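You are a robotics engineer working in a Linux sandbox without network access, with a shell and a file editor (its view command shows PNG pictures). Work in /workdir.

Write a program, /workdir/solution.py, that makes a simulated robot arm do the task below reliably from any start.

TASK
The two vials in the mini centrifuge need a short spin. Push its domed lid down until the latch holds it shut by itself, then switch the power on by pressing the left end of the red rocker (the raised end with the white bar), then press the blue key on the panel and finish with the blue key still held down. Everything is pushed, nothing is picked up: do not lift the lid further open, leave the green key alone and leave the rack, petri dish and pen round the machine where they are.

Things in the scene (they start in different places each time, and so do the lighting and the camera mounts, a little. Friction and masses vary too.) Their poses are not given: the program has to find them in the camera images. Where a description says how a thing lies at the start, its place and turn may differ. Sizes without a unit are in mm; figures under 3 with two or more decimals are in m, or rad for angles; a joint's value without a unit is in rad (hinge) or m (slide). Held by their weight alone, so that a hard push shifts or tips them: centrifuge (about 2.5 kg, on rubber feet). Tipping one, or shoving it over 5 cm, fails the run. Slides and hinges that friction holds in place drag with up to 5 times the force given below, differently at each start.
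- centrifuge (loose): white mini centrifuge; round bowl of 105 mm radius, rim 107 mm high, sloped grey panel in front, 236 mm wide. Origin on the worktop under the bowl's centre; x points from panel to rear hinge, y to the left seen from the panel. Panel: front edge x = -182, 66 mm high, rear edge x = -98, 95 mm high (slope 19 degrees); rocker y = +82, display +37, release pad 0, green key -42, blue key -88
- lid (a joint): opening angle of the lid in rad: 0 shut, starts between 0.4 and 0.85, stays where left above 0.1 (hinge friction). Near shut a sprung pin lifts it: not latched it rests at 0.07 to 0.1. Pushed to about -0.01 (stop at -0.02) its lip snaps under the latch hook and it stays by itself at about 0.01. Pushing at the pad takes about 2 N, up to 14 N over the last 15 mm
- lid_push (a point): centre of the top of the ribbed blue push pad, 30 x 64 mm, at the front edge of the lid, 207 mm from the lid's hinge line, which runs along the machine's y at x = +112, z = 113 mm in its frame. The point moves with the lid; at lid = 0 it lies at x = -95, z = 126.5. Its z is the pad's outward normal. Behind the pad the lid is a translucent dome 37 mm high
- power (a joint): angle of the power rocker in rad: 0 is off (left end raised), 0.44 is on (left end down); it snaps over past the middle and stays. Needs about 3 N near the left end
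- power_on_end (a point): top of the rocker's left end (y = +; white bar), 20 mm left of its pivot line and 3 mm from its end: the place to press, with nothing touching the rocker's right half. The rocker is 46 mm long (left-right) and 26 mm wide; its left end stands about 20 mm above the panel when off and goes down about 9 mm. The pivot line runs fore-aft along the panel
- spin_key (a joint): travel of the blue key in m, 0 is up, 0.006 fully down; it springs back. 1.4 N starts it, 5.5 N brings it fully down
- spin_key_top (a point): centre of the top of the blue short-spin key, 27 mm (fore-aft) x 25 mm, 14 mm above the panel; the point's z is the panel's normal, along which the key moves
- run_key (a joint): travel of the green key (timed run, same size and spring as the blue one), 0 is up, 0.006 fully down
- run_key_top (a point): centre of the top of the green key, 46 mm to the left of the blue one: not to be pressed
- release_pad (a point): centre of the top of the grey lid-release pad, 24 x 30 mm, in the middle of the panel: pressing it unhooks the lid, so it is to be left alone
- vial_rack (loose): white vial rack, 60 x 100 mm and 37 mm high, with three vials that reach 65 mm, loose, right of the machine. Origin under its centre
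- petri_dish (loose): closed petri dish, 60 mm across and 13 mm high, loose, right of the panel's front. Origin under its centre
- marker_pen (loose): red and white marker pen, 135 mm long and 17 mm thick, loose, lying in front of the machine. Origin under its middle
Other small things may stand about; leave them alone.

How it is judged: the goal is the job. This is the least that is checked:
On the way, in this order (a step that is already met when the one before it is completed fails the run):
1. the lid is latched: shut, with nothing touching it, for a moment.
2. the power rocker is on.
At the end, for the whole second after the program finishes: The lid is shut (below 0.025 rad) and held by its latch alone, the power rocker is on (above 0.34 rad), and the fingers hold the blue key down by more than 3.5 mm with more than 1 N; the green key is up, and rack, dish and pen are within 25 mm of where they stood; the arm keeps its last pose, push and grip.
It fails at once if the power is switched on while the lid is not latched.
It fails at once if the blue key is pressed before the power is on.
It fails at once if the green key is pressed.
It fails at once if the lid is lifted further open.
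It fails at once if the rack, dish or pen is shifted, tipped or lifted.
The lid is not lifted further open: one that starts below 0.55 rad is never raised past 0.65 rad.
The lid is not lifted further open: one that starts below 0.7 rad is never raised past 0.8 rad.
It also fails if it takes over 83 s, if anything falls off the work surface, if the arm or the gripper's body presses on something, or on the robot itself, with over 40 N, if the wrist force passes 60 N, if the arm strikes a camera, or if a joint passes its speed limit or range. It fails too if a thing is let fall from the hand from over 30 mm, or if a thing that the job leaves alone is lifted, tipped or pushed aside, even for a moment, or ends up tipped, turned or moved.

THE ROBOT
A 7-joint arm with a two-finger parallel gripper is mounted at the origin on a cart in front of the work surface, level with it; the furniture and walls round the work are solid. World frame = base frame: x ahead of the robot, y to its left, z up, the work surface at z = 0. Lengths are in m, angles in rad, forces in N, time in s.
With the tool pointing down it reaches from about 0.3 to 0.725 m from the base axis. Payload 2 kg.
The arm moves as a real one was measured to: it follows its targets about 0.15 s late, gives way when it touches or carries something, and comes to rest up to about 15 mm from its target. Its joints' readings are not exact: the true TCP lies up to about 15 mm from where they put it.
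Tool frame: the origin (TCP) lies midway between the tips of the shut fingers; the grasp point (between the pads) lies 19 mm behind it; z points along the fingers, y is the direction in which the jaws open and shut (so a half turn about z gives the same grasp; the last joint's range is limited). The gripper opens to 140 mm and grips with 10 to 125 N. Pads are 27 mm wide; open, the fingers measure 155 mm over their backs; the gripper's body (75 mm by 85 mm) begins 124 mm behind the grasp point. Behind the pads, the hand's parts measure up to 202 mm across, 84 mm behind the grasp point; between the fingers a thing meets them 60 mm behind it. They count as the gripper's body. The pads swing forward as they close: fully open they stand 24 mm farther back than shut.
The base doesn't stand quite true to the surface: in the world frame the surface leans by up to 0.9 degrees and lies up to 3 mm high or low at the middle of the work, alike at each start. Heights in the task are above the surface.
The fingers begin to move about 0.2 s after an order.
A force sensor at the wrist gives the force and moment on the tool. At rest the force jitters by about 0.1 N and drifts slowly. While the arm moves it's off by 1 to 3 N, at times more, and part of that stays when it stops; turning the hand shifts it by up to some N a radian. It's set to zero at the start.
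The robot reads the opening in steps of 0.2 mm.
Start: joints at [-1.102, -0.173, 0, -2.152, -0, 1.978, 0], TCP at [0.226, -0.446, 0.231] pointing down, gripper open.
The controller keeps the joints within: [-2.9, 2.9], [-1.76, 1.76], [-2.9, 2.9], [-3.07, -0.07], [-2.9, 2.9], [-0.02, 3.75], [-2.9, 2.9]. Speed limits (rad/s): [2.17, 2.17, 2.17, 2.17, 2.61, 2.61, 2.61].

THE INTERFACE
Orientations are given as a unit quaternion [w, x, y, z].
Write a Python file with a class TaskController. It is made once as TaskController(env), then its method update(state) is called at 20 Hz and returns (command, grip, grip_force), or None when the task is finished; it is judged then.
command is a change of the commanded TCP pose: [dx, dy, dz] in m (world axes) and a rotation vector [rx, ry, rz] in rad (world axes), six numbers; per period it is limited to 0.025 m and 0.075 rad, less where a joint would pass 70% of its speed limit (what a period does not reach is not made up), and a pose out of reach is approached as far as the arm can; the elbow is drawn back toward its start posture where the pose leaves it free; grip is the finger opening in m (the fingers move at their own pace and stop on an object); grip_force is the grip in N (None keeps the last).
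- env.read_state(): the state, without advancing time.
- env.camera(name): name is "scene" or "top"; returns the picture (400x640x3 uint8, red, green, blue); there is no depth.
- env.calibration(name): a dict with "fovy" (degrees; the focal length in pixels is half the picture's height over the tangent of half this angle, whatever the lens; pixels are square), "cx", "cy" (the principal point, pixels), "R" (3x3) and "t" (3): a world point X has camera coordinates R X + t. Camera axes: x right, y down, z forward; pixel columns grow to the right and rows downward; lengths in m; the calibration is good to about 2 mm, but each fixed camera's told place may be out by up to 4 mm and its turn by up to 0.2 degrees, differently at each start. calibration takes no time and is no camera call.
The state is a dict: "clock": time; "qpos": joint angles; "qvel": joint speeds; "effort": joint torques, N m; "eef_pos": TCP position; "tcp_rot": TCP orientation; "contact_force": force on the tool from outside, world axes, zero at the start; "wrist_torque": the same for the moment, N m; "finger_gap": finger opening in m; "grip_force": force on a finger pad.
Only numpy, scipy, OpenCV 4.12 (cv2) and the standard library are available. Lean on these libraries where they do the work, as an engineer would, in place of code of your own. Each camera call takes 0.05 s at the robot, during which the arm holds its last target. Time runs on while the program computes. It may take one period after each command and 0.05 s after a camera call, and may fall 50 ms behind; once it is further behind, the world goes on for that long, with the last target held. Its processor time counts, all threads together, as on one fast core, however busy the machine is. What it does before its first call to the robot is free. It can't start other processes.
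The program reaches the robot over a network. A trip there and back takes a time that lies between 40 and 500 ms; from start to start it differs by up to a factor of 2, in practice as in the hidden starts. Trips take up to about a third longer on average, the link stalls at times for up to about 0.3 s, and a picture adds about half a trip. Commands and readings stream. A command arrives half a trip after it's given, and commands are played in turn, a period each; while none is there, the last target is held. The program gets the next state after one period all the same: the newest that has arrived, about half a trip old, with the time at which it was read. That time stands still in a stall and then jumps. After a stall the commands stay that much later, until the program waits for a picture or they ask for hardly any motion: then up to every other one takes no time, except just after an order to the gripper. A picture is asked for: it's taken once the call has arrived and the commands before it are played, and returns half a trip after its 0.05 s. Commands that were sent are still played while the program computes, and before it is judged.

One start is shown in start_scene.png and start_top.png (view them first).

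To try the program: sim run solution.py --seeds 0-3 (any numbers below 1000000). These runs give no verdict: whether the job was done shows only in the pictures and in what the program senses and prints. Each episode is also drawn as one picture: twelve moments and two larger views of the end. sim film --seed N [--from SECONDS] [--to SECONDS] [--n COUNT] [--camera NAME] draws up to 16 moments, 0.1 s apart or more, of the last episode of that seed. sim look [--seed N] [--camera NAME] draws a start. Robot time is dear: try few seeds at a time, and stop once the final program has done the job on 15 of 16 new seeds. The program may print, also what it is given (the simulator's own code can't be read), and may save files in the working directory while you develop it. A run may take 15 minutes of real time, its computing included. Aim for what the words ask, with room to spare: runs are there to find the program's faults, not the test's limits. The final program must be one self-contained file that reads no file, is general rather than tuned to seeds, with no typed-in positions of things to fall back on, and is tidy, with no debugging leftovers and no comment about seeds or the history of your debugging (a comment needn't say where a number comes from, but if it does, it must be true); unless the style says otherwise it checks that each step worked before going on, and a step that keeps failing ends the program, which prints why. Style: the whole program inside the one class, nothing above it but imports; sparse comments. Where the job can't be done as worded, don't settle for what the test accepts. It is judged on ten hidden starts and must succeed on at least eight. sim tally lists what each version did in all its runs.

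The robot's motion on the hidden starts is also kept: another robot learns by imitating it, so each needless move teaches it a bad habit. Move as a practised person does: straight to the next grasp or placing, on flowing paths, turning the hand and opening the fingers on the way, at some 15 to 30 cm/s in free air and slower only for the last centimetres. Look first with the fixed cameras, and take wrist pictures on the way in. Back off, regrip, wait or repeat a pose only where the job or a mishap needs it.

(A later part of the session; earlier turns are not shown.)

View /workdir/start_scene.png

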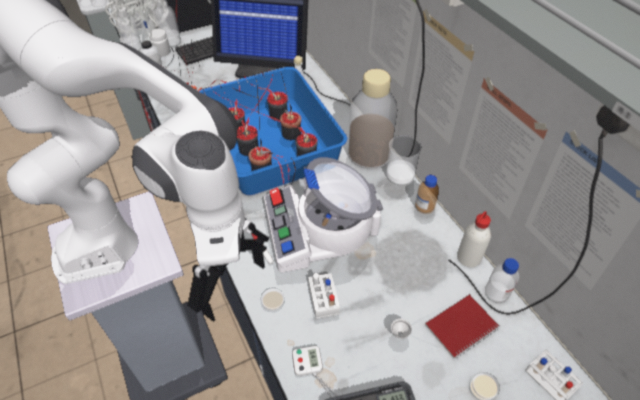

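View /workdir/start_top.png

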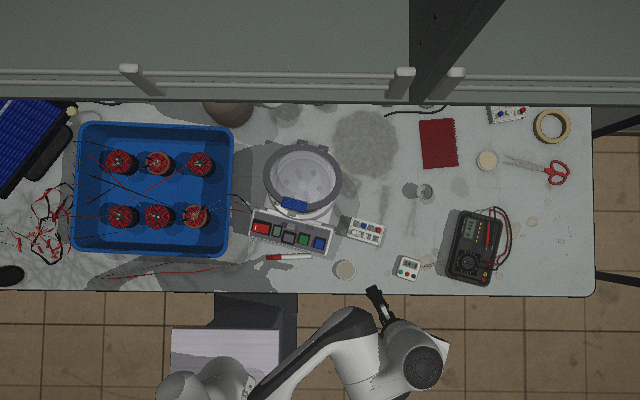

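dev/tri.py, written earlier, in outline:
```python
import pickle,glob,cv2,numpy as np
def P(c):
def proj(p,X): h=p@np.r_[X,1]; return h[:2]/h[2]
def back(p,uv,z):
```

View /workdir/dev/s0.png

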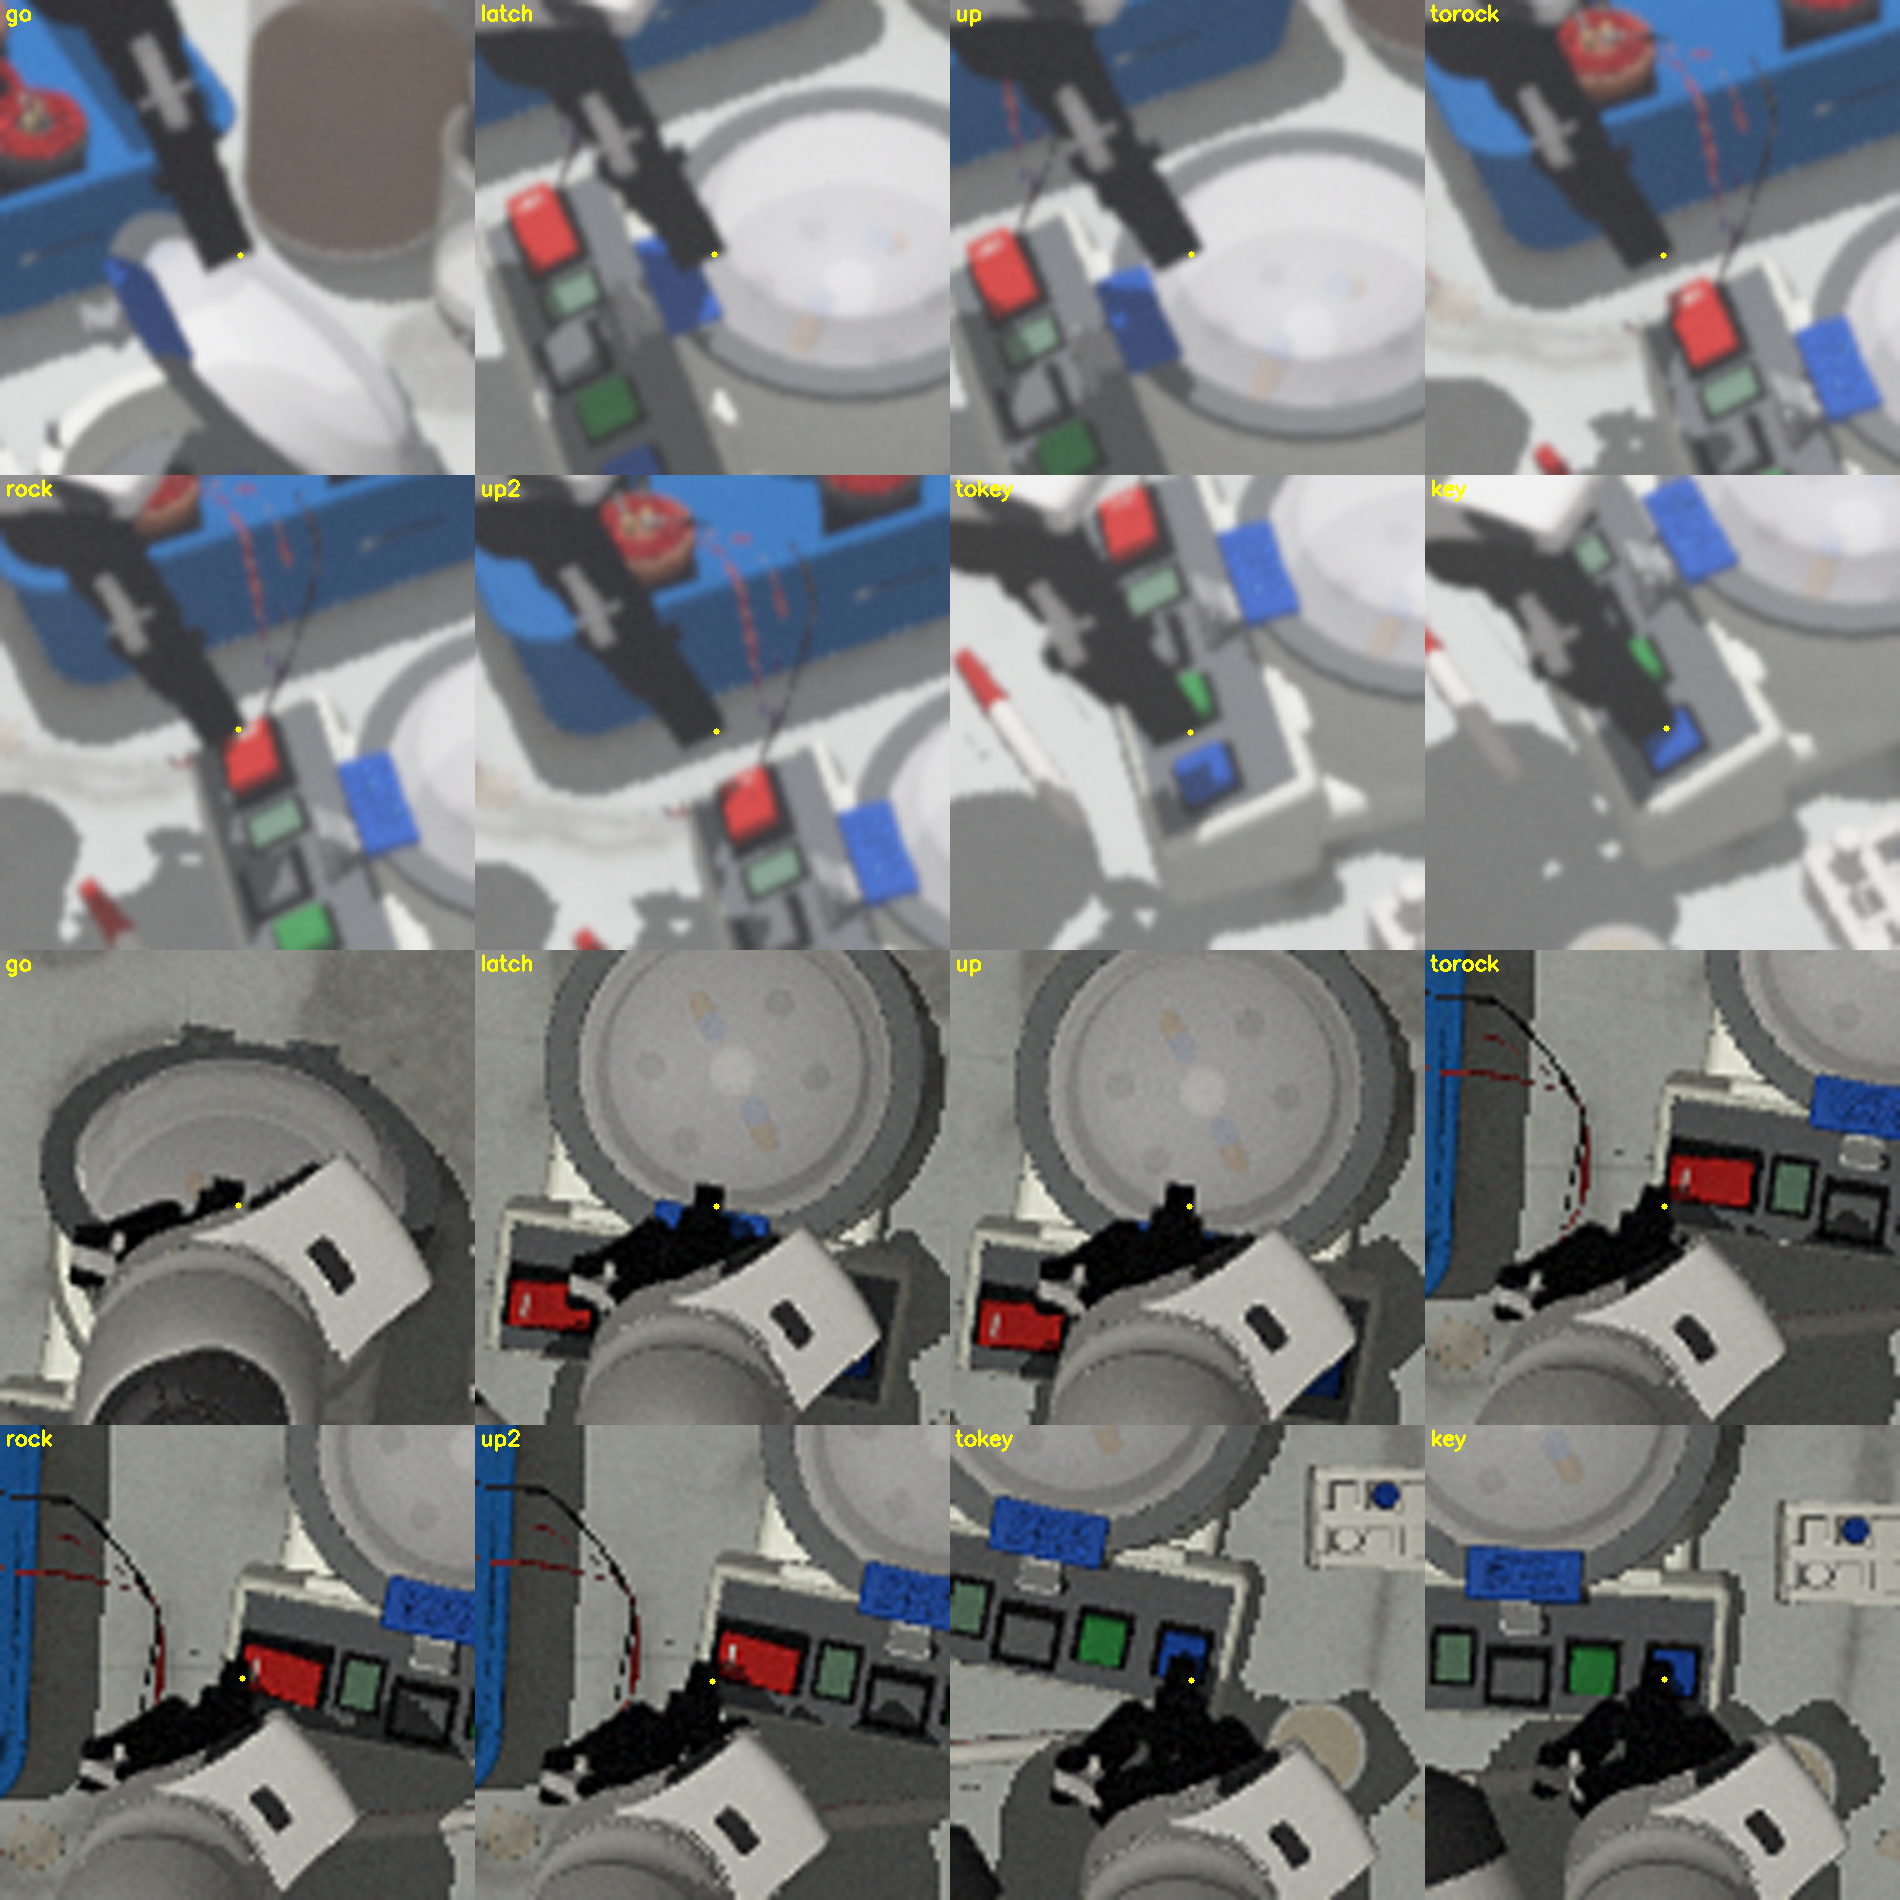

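View /workdir/dev/s1.png

```bash
cd /workdir/dev; cat > arm.py <<'E'
from tri import *
from scipy.spatial.transform import Rotation as Rot
DH=[(0,.333,0),(0,0,-1),(0,.316,1),(.0825,0,1),(-.0825,.384,-1),(0,0,1),(.088,0,1)]
def fk(q):
    T=np.eye(4);Z=[];O=[]
    for (a,d,al),t in zip(DH,q):
        A=np.eye(4);A[:3,:3]=Rot.from_euler('XZ',[al*np.pi/2,t]).as_matrix();A[:3,3]=[a,-d*np.sin(al*np.pi/2),d*np.cos(al*np.pi/2)]
        T=T@A;Z.append(T[:3,2]);O.append(T[:3,3])
    return T,np.array(Z),np.array(O)
def jac(q,p):
    T,Z,O=fk(q); return np.vstack([np.cross(Z,p-O).T,Z.T])
if __name__=='__main__':
  np.set_printoptions(precision=2)
  for f in sorted(glob.glob('ex_*.pkl')):
    d=pickle.load(open(f,'rb')); L=d['log']
    for i,(tag,st,p,q) in enumerate(L):
        if i==len(L)-1 or L[i+1][0]!=tag or (tag in('rock','key') and i%12==0):
            T,Z,O=fk(st['qpos']); e=(Rot.from_quat(st['tcp_rot'],scalar_first=True)*Rot.from_quat(q).inv()).as_rotvec()
            print(tag,st['qpos'],T[:3,:3].T@(st['eef_pos']-T[:3,3])*1e3,np.degrees(d['M'].T@e),st['qvel']*10)
E
python3 arm.py
```

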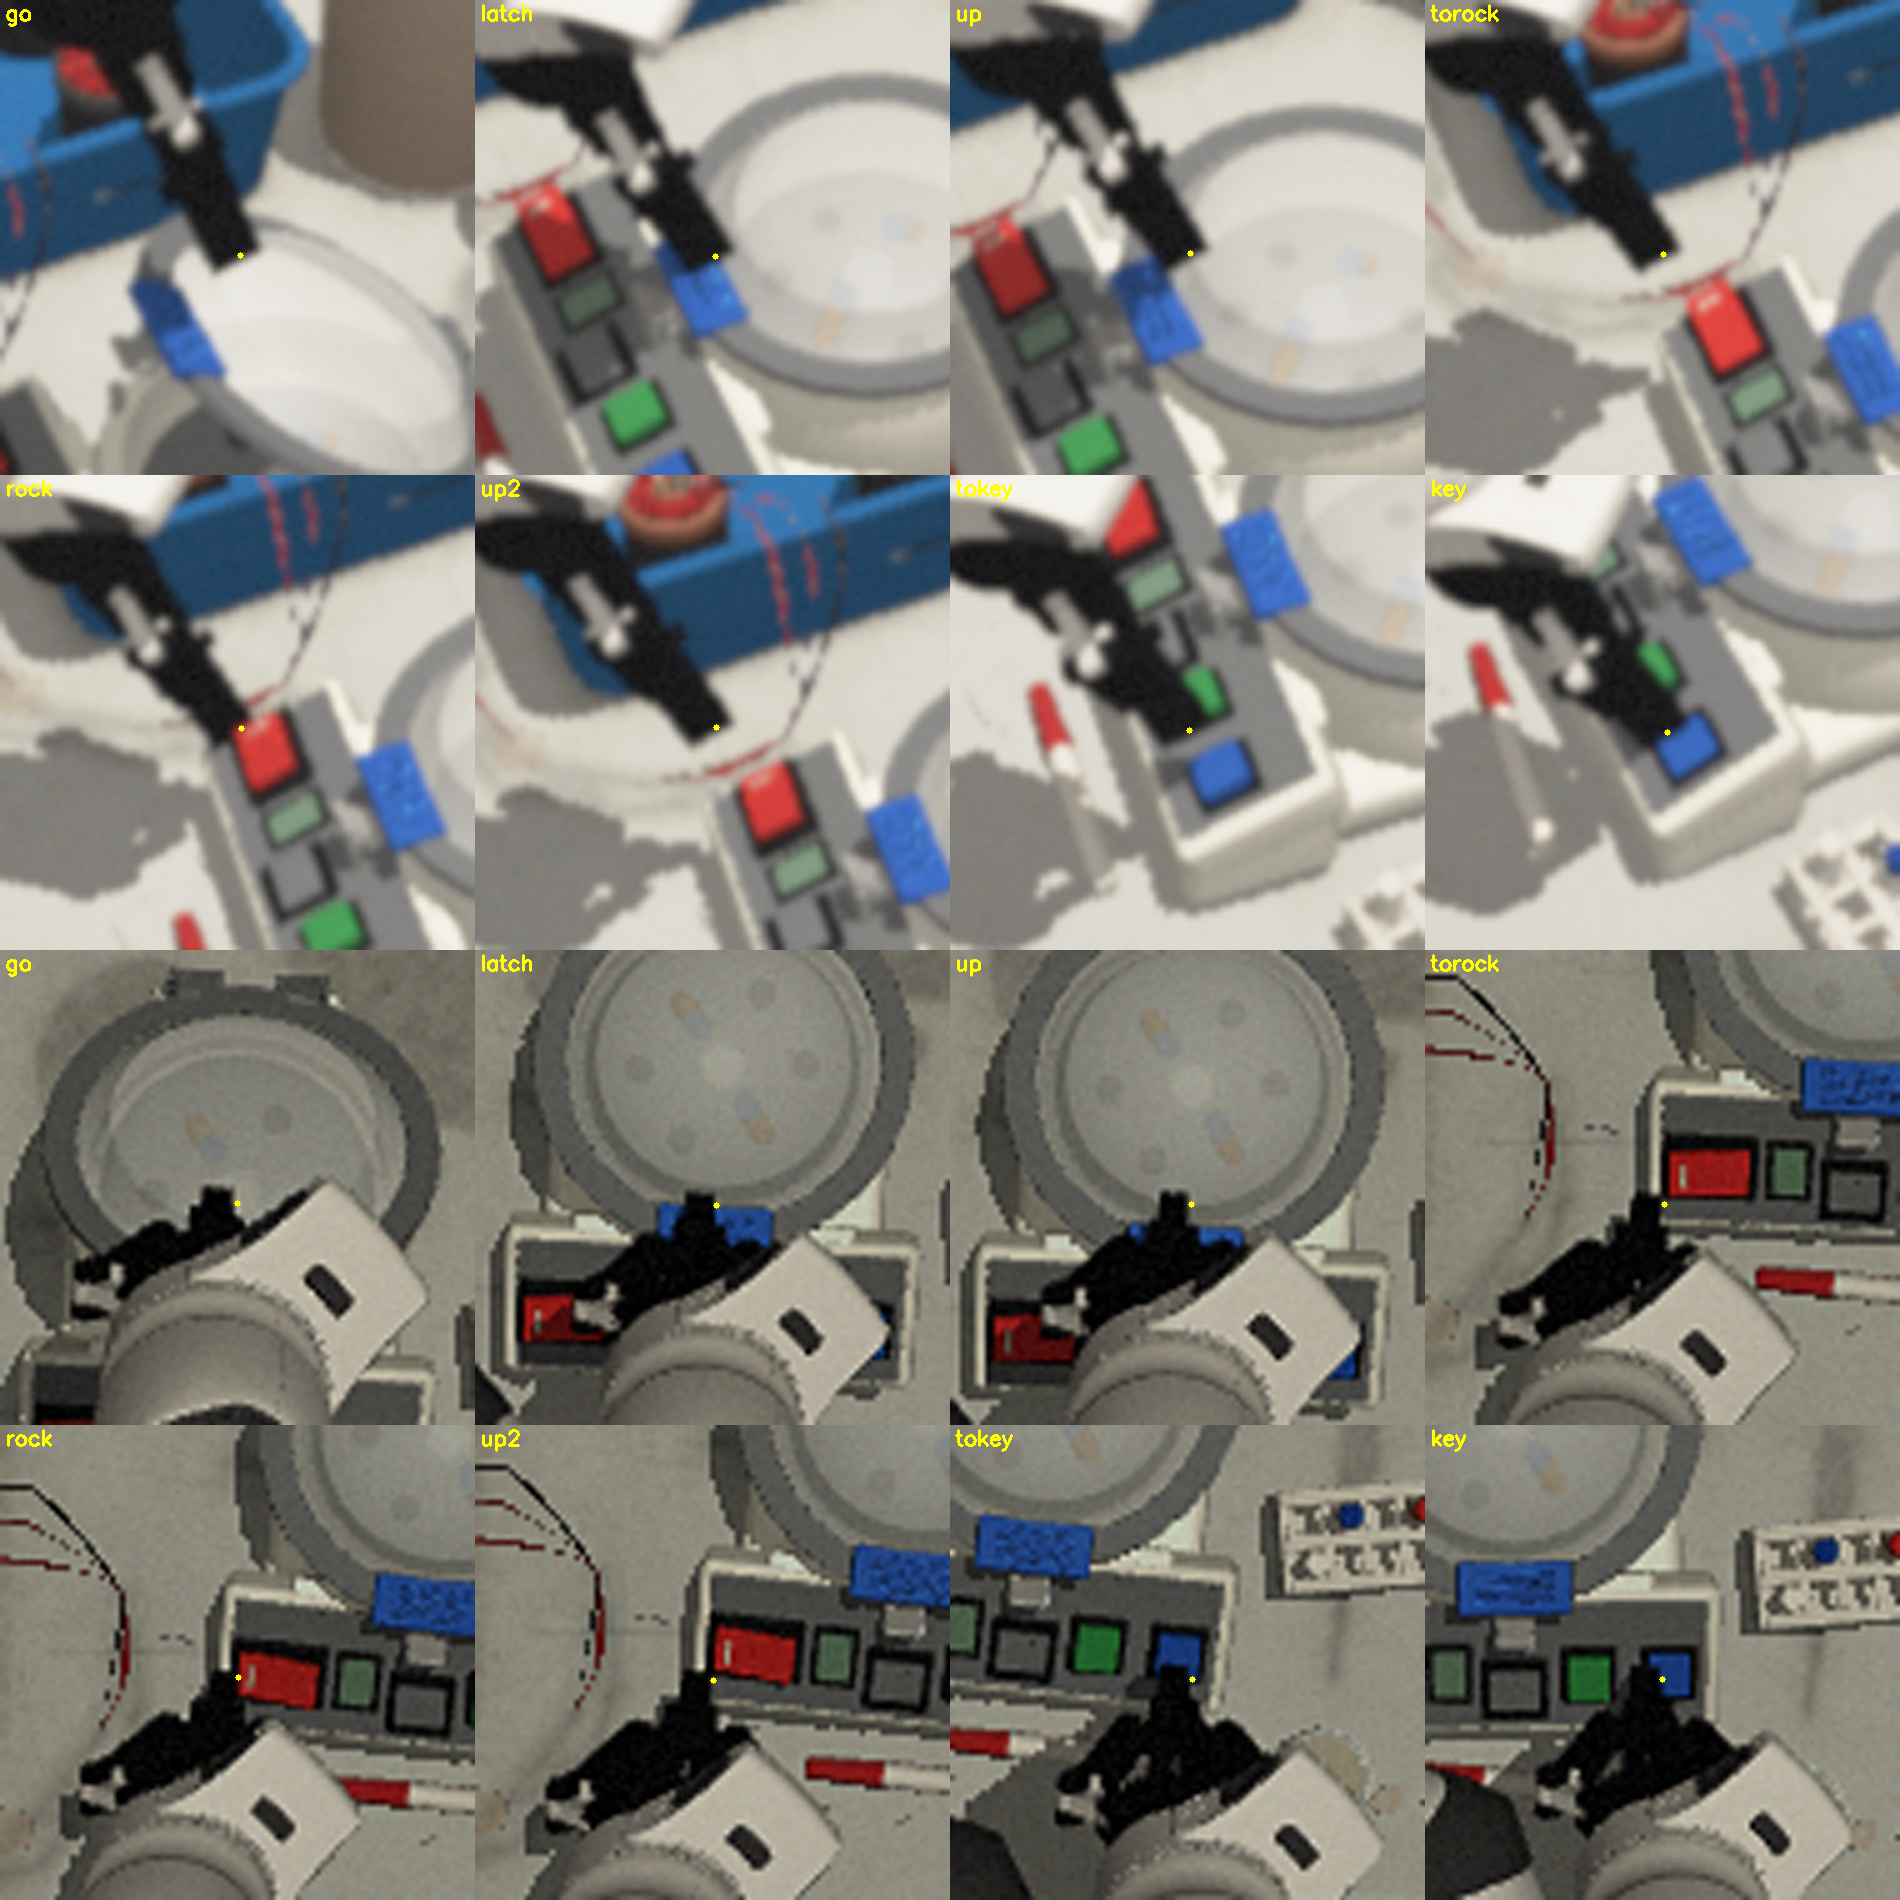

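```text
go [-0.64 -0.05  0.17 -1.99  0.12  2.24 -0.37] [  0.    -0.   350.87] [-0.52  1.08 -0.69] [ 0.57  0.   -0.55  0.02 -0.01 -0.02 -0.01]
arc [-0.55 -0.15  0.04 -2.45  0.21  2.59 -0.52] [  0.    -0.   350.87] [-0.31  0.71 -0.44] [ 0.23 -0.01 -0.21 -0.14  0.03  0.26 -0.03]
latch [-0.52 -0.13  0.   -2.49  0.25  2.66 -0.56] [  0.    -0.   350.87] [-0.06 -0.26 -0.31] [ 0.07 -0.01 -0.06  0.01  0.01 -0.   -0.03]
up [-0.51 -0.16 -0.   -2.44  0.23  2.59 -0.55] [  0.    -0.   350.87] [-0.21 -1.04  0.42] [ 0.01  0.01  0.   -0.02 -0.03 -0.04  0.04]
torock [-0.42 -0.46  0.08 -2.81  0.22  2.64 -0.38] [  0.    -0.   350.87] [0.66 1.2  0.57] [ 0.03 -0.   -0.    0.01 -0.18  0.02  0.15]
rock [-0.41 -0.46  0.07 -2.81  0.21  2.64 -0.37] [  0.    -0.   350.87] [0.5  1.24 0.55] [-0.01 -0.01  0.02  0.01 -0.01 -0.   -0.  ]
rock [-0.41 -0.46  0.07 -2.82  0.21  2.66 -0.37] [  0.    -0.   350.87] [0.41 1.   0.53] [ 0.26 -0.   -0.2  -0.37 -0.05  0.58  0.06]
rock [-0.39 -0.43  0.06 -2.83  0.21  2.7  -0.37] [  0.    -0.   350.87] [0.36 0.83 0.52] [ 0.26  0.7  -0.21  0.02 -0.    0.71 -0.  ]
rock [-0.37 -0.38  0.04 -2.83  0.21  2.75 -0.37] [  0.    -0.   350.87] [0.37 0.83 0.51] [ 0.28  0.73 -0.24 -0.   -0.01  0.75  0.02]
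rock [-0.35 -0.35  0.03 -2.83  0.21  2.79 -0.37] [  0.    -0.   350.87] [0.34 0.8  0.62] [ 0.35  0.72 -0.2   0.01 -0.01  0.79  0.02]
rock [-0.34 -0.32  0.02 -2.83  0.21  2.81 -0.37] [  0.    -0.   350.87] [0.41 0.8  0.56] [ 0.38  0.23 -0.23 -0.01 -0.    0.32  0.  ]
rock [-0.33 -0.31  0.01 -2.83  0.21  2.83 -0.37] [  0.    -0.   350.87] [0.29 0.38 0.88] [ 0.19  0.04 -0.17 -0.03  0.    0.14  0.02]
up2 [-0.33 -0.46 -0.   -2.82  0.16  2.7  -0.33] [  0.    -0.   350.87] [ 0.24 -0.9   0.64] [ 0.   -0.02 -0.02 -0.19 -0.1  -0.05  0.08]
tokey [-0.43 -0.23 -0.33 -2.59  0.22  2.65 -0.79] [  0.    -0.   350.87] [-0.9  -0.53 -0.58] [-0.69  0.01  0.74 -0.01  0.36 -0.09 -0.2 ]
key [-0.48 -0.23 -0.28 -2.59  0.24  2.65 -0.8 ] [  0.    -0.   350.87] [-0.95 -0.5  -0.58] [-0.   -0.01  0.01  0.02 -0.01 -0.01 -0.01]
key [-0.49 -0.21 -0.27 -2.59  0.27  2.65 -0.82] [  0.    -0.   350.87] [-0.36  0.   -0.4 ] [-0.38  0.61  0.51  0.17  0.68  0.01 -0.48]
key [-0.51 -0.18 -0.25 -2.58  0.3   2.65 -0.84] [  0.    -0.   350.87] [ 0.24  0.49 -0.2 ] [-0.31  0.59  0.46  0.14  0.66 -0.01 -0.47]
key [-0.52 -0.15 -0.22 -2.58  0.34  2.67 -0.87] [  0.    -0.   350.87] [ 0.57  0.76 -0.09] [-0.26  0.61  0.45  0.07  0.65  0.45 -0.45]
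key [-0.54 -0.11 -0.19 -2.57  0.38  2.69 -0.9 ] [  0.    -0.   350.87] [ 0.6   0.75 -0.07] [-0.3   0.37  0.39  0.06  0.61  0.22 -0.49]
key [-0.56 -0.1  -0.17 -2.57  0.41  2.71 -0.93] [  0.    -0.   350.87] [ 0.7   0.45 -0.06] [-0.38  0.13  0.37  0.02  0.54  0.3  -0.52]
key [-0.58 -0.07 -0.14 -2.56  0.44  2.75 -0.95] [  0.    -0.   350.87] [-0.26 -0.52 -0.39] [-0.34  0.28  0.43  0.21  0.12  0.31 -0.04]
key [-0.58 -0.07 -0.14 -2.56  0.44  2.75 -0.95] [  0.    -0.   350.87] [-0.32 -0.56 -0.43] [-0.34  0.02  0.36  0.05  0.06  0.   -0.04]
go [-0.65 -0.13  0.13 -2.12  0.18  2.27 -0.53] [  0.    -0.   350.87] [-0.35  1.18 -0.63] [ 0.53 -0.03 -0.47 -0.    0.   -0.   -0.01]
arc [-0.57 -0.15  0.02 -2.45  0.26  2.56 -0.67] [  0.    -0.   350.87] [-0.05  1.01 -0.36] [ 0.22  0.01 -0.21 -0.42  0.15  0.55 -0.2 ]
latch [-0.54 -0.12 -0.01 -2.49  0.33  2.64 -0.74] [  0.    -0.   350.87] [ 0.5  -0.08 -0.23] [-0.02 -0.04  0.01 -0.06  0.06  0.05 -0.05]
up [-0.54 -0.15 -0.01 -2.45  0.29  2.59 -0.71] [  0.    -0.   350.87] [-0.38 -1.03  0.35] [-0.   -0.09  0.01  0.02 -0.05 -0.16  0.07]
torock [-0.46 -0.5   0.05 -2.83  0.29  2.61 -0.58] [  0.    -0.   350.87] [0.93 0.98 0.63] [-0.02 -0.02  0.01 -0.02 -0.13  0.01  0.14]
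rock [-0.46 -0.5   0.05 -2.83  0.28  2.61 -0.57] [  0.    -0.   350.87] [0.73 1.06 0.61] [-0.01  0.   -0.01 -0.02 -0.01  0.01 -0.01]
rock [-0.45 -0.5   0.04 -2.85  0.28  2.63 -0.57] [  0.    -0.   350.87] [0.49 0.72 0.61] [ 0.31  0.25 -0.22 -0.28  0.03  0.69  0.03]
rock [-0.44 -0.47  0.03 -2.85  0.28  2.67 -0.57] [  0.    -0.   350.87] [0.39 0.71 0.61] [ 0.28  0.68 -0.2   0.01 -0.    0.65 -0.02]
rock [-0.42 -0.42  0.02 -2.85  0.28  2.72 -0.57] [  0.    -0.   350.87] [0.26 0.82 0.63] [ 0.32  0.72 -0.23  0.   -0.    0.75 -0.01]
rock [-0.39 -0.38  0.   -2.85  0.28  2.76 -0.57] [  0.    -0.   350.87] [0.11 0.9  0.74] [ 0.43  0.57 -0.28 -0.    0.02  0.61 -0.  ]
rock [-0.37 -0.34 -0.01 -2.85  0.28  2.8  -0.57] [  0.    -0.   350.87] [-0.13  0.85  0.93] [ 0.48  0.94 -0.27 -0.01  0.01  1.05  0.01]
rock [-0.34 -0.31 -0.03 -2.85  0.29  2.83 -0.57] [  0.    -0.   350.87] [0.25 0.75 0.48] [ 0.63  0.41 -0.25 -0.01  0.45  0.61  0.02]
rock [-0.33 -0.3  -0.04 -2.85  0.3   2.84 -0.57] [  0.    -0.   350.87] [0.36 0.46 0.46] [ 0.32  0.11 -0.17  0.02  0.08  0.16 -0.03]
up2 [-0.37 -0.5  -0.04 -2.84  0.23  2.66 -0.53] [  0.    -0.   350.87] [ 0.4  -1.15  0.6 ] [-0.04 -0.64  0.09 -0.44 -0.2  -0.35  0.22]
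tokey [-0.48 -0.19 -0.33 -2.54  0.29  2.61 -0.95] [  0.    -0.   350.87] [-1.05 -0.18 -0.64] [-0.74 -0.    0.75  0.01  0.25 -0.04 -0.2 ]
key [-0.53 -0.19 -0.28 -2.54  0.31  2.6  -0.97] [  0.    -0.   350.87] [-1.06 -0.18 -0.63] [ 0.02  0.04 -0.01  0.02  0.   -0.01  0.  ]
key [-0.54 -0.17 -0.26 -2.54  0.33  2.6  -0.98] [  0.    -0.   350.87] [-0.53  0.1  -0.46] [-0.44  0.5   0.59  0.02  0.59 -0.02 -0.46]
key [-0.57 -0.14 -0.22 -2.53  0.36  2.6  -1.01] [  0.    -0.   350.87] [ 0.44  0.67 -0.14] [-0.37  0.54  0.51  0.14  0.59  0.02 -0.44]
key [-0.59 -0.11 -0.2  -2.53  0.39  2.62 -1.03] [  0.    -0.   350.87] [ 0.62  0.77 -0.07] [-0.3   0.56  0.5   0.04  0.58  0.44 -0.42]
key [-0.61 -0.08 -0.17 -2.52  0.43  2.65 -1.05] [  0.    -0.   350.87] [ 0.65  0.74 -0.06] [-0.36  0.28  0.4   0.02  0.5   0.24 -0.38]
key [-0.63 -0.06 -0.14 -2.52  0.46  2.66 -1.08] [  0.    -0.   350.87] [ 0.6   0.42 -0.08] [-0.33  0.22  0.39  0.02  0.45  0.41 -0.41]
key [-0.64 -0.04 -0.12 -2.51  0.48  2.69 -1.1 ] [  0.    -0.   350.87] [-0.27 -0.27 -0.37] [-0.32  0.17  0.37  0.16  0.09  0.13 -0.05]
key [-0.65 -0.04 -0.11 -2.51  0.48  2.69 -1.1 ] [  0.    -0.   350.87] [-0.3  -0.28 -0.38] [-0.33  0.01  0.34 -0.01 -0.   -0.   -0.01]
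```

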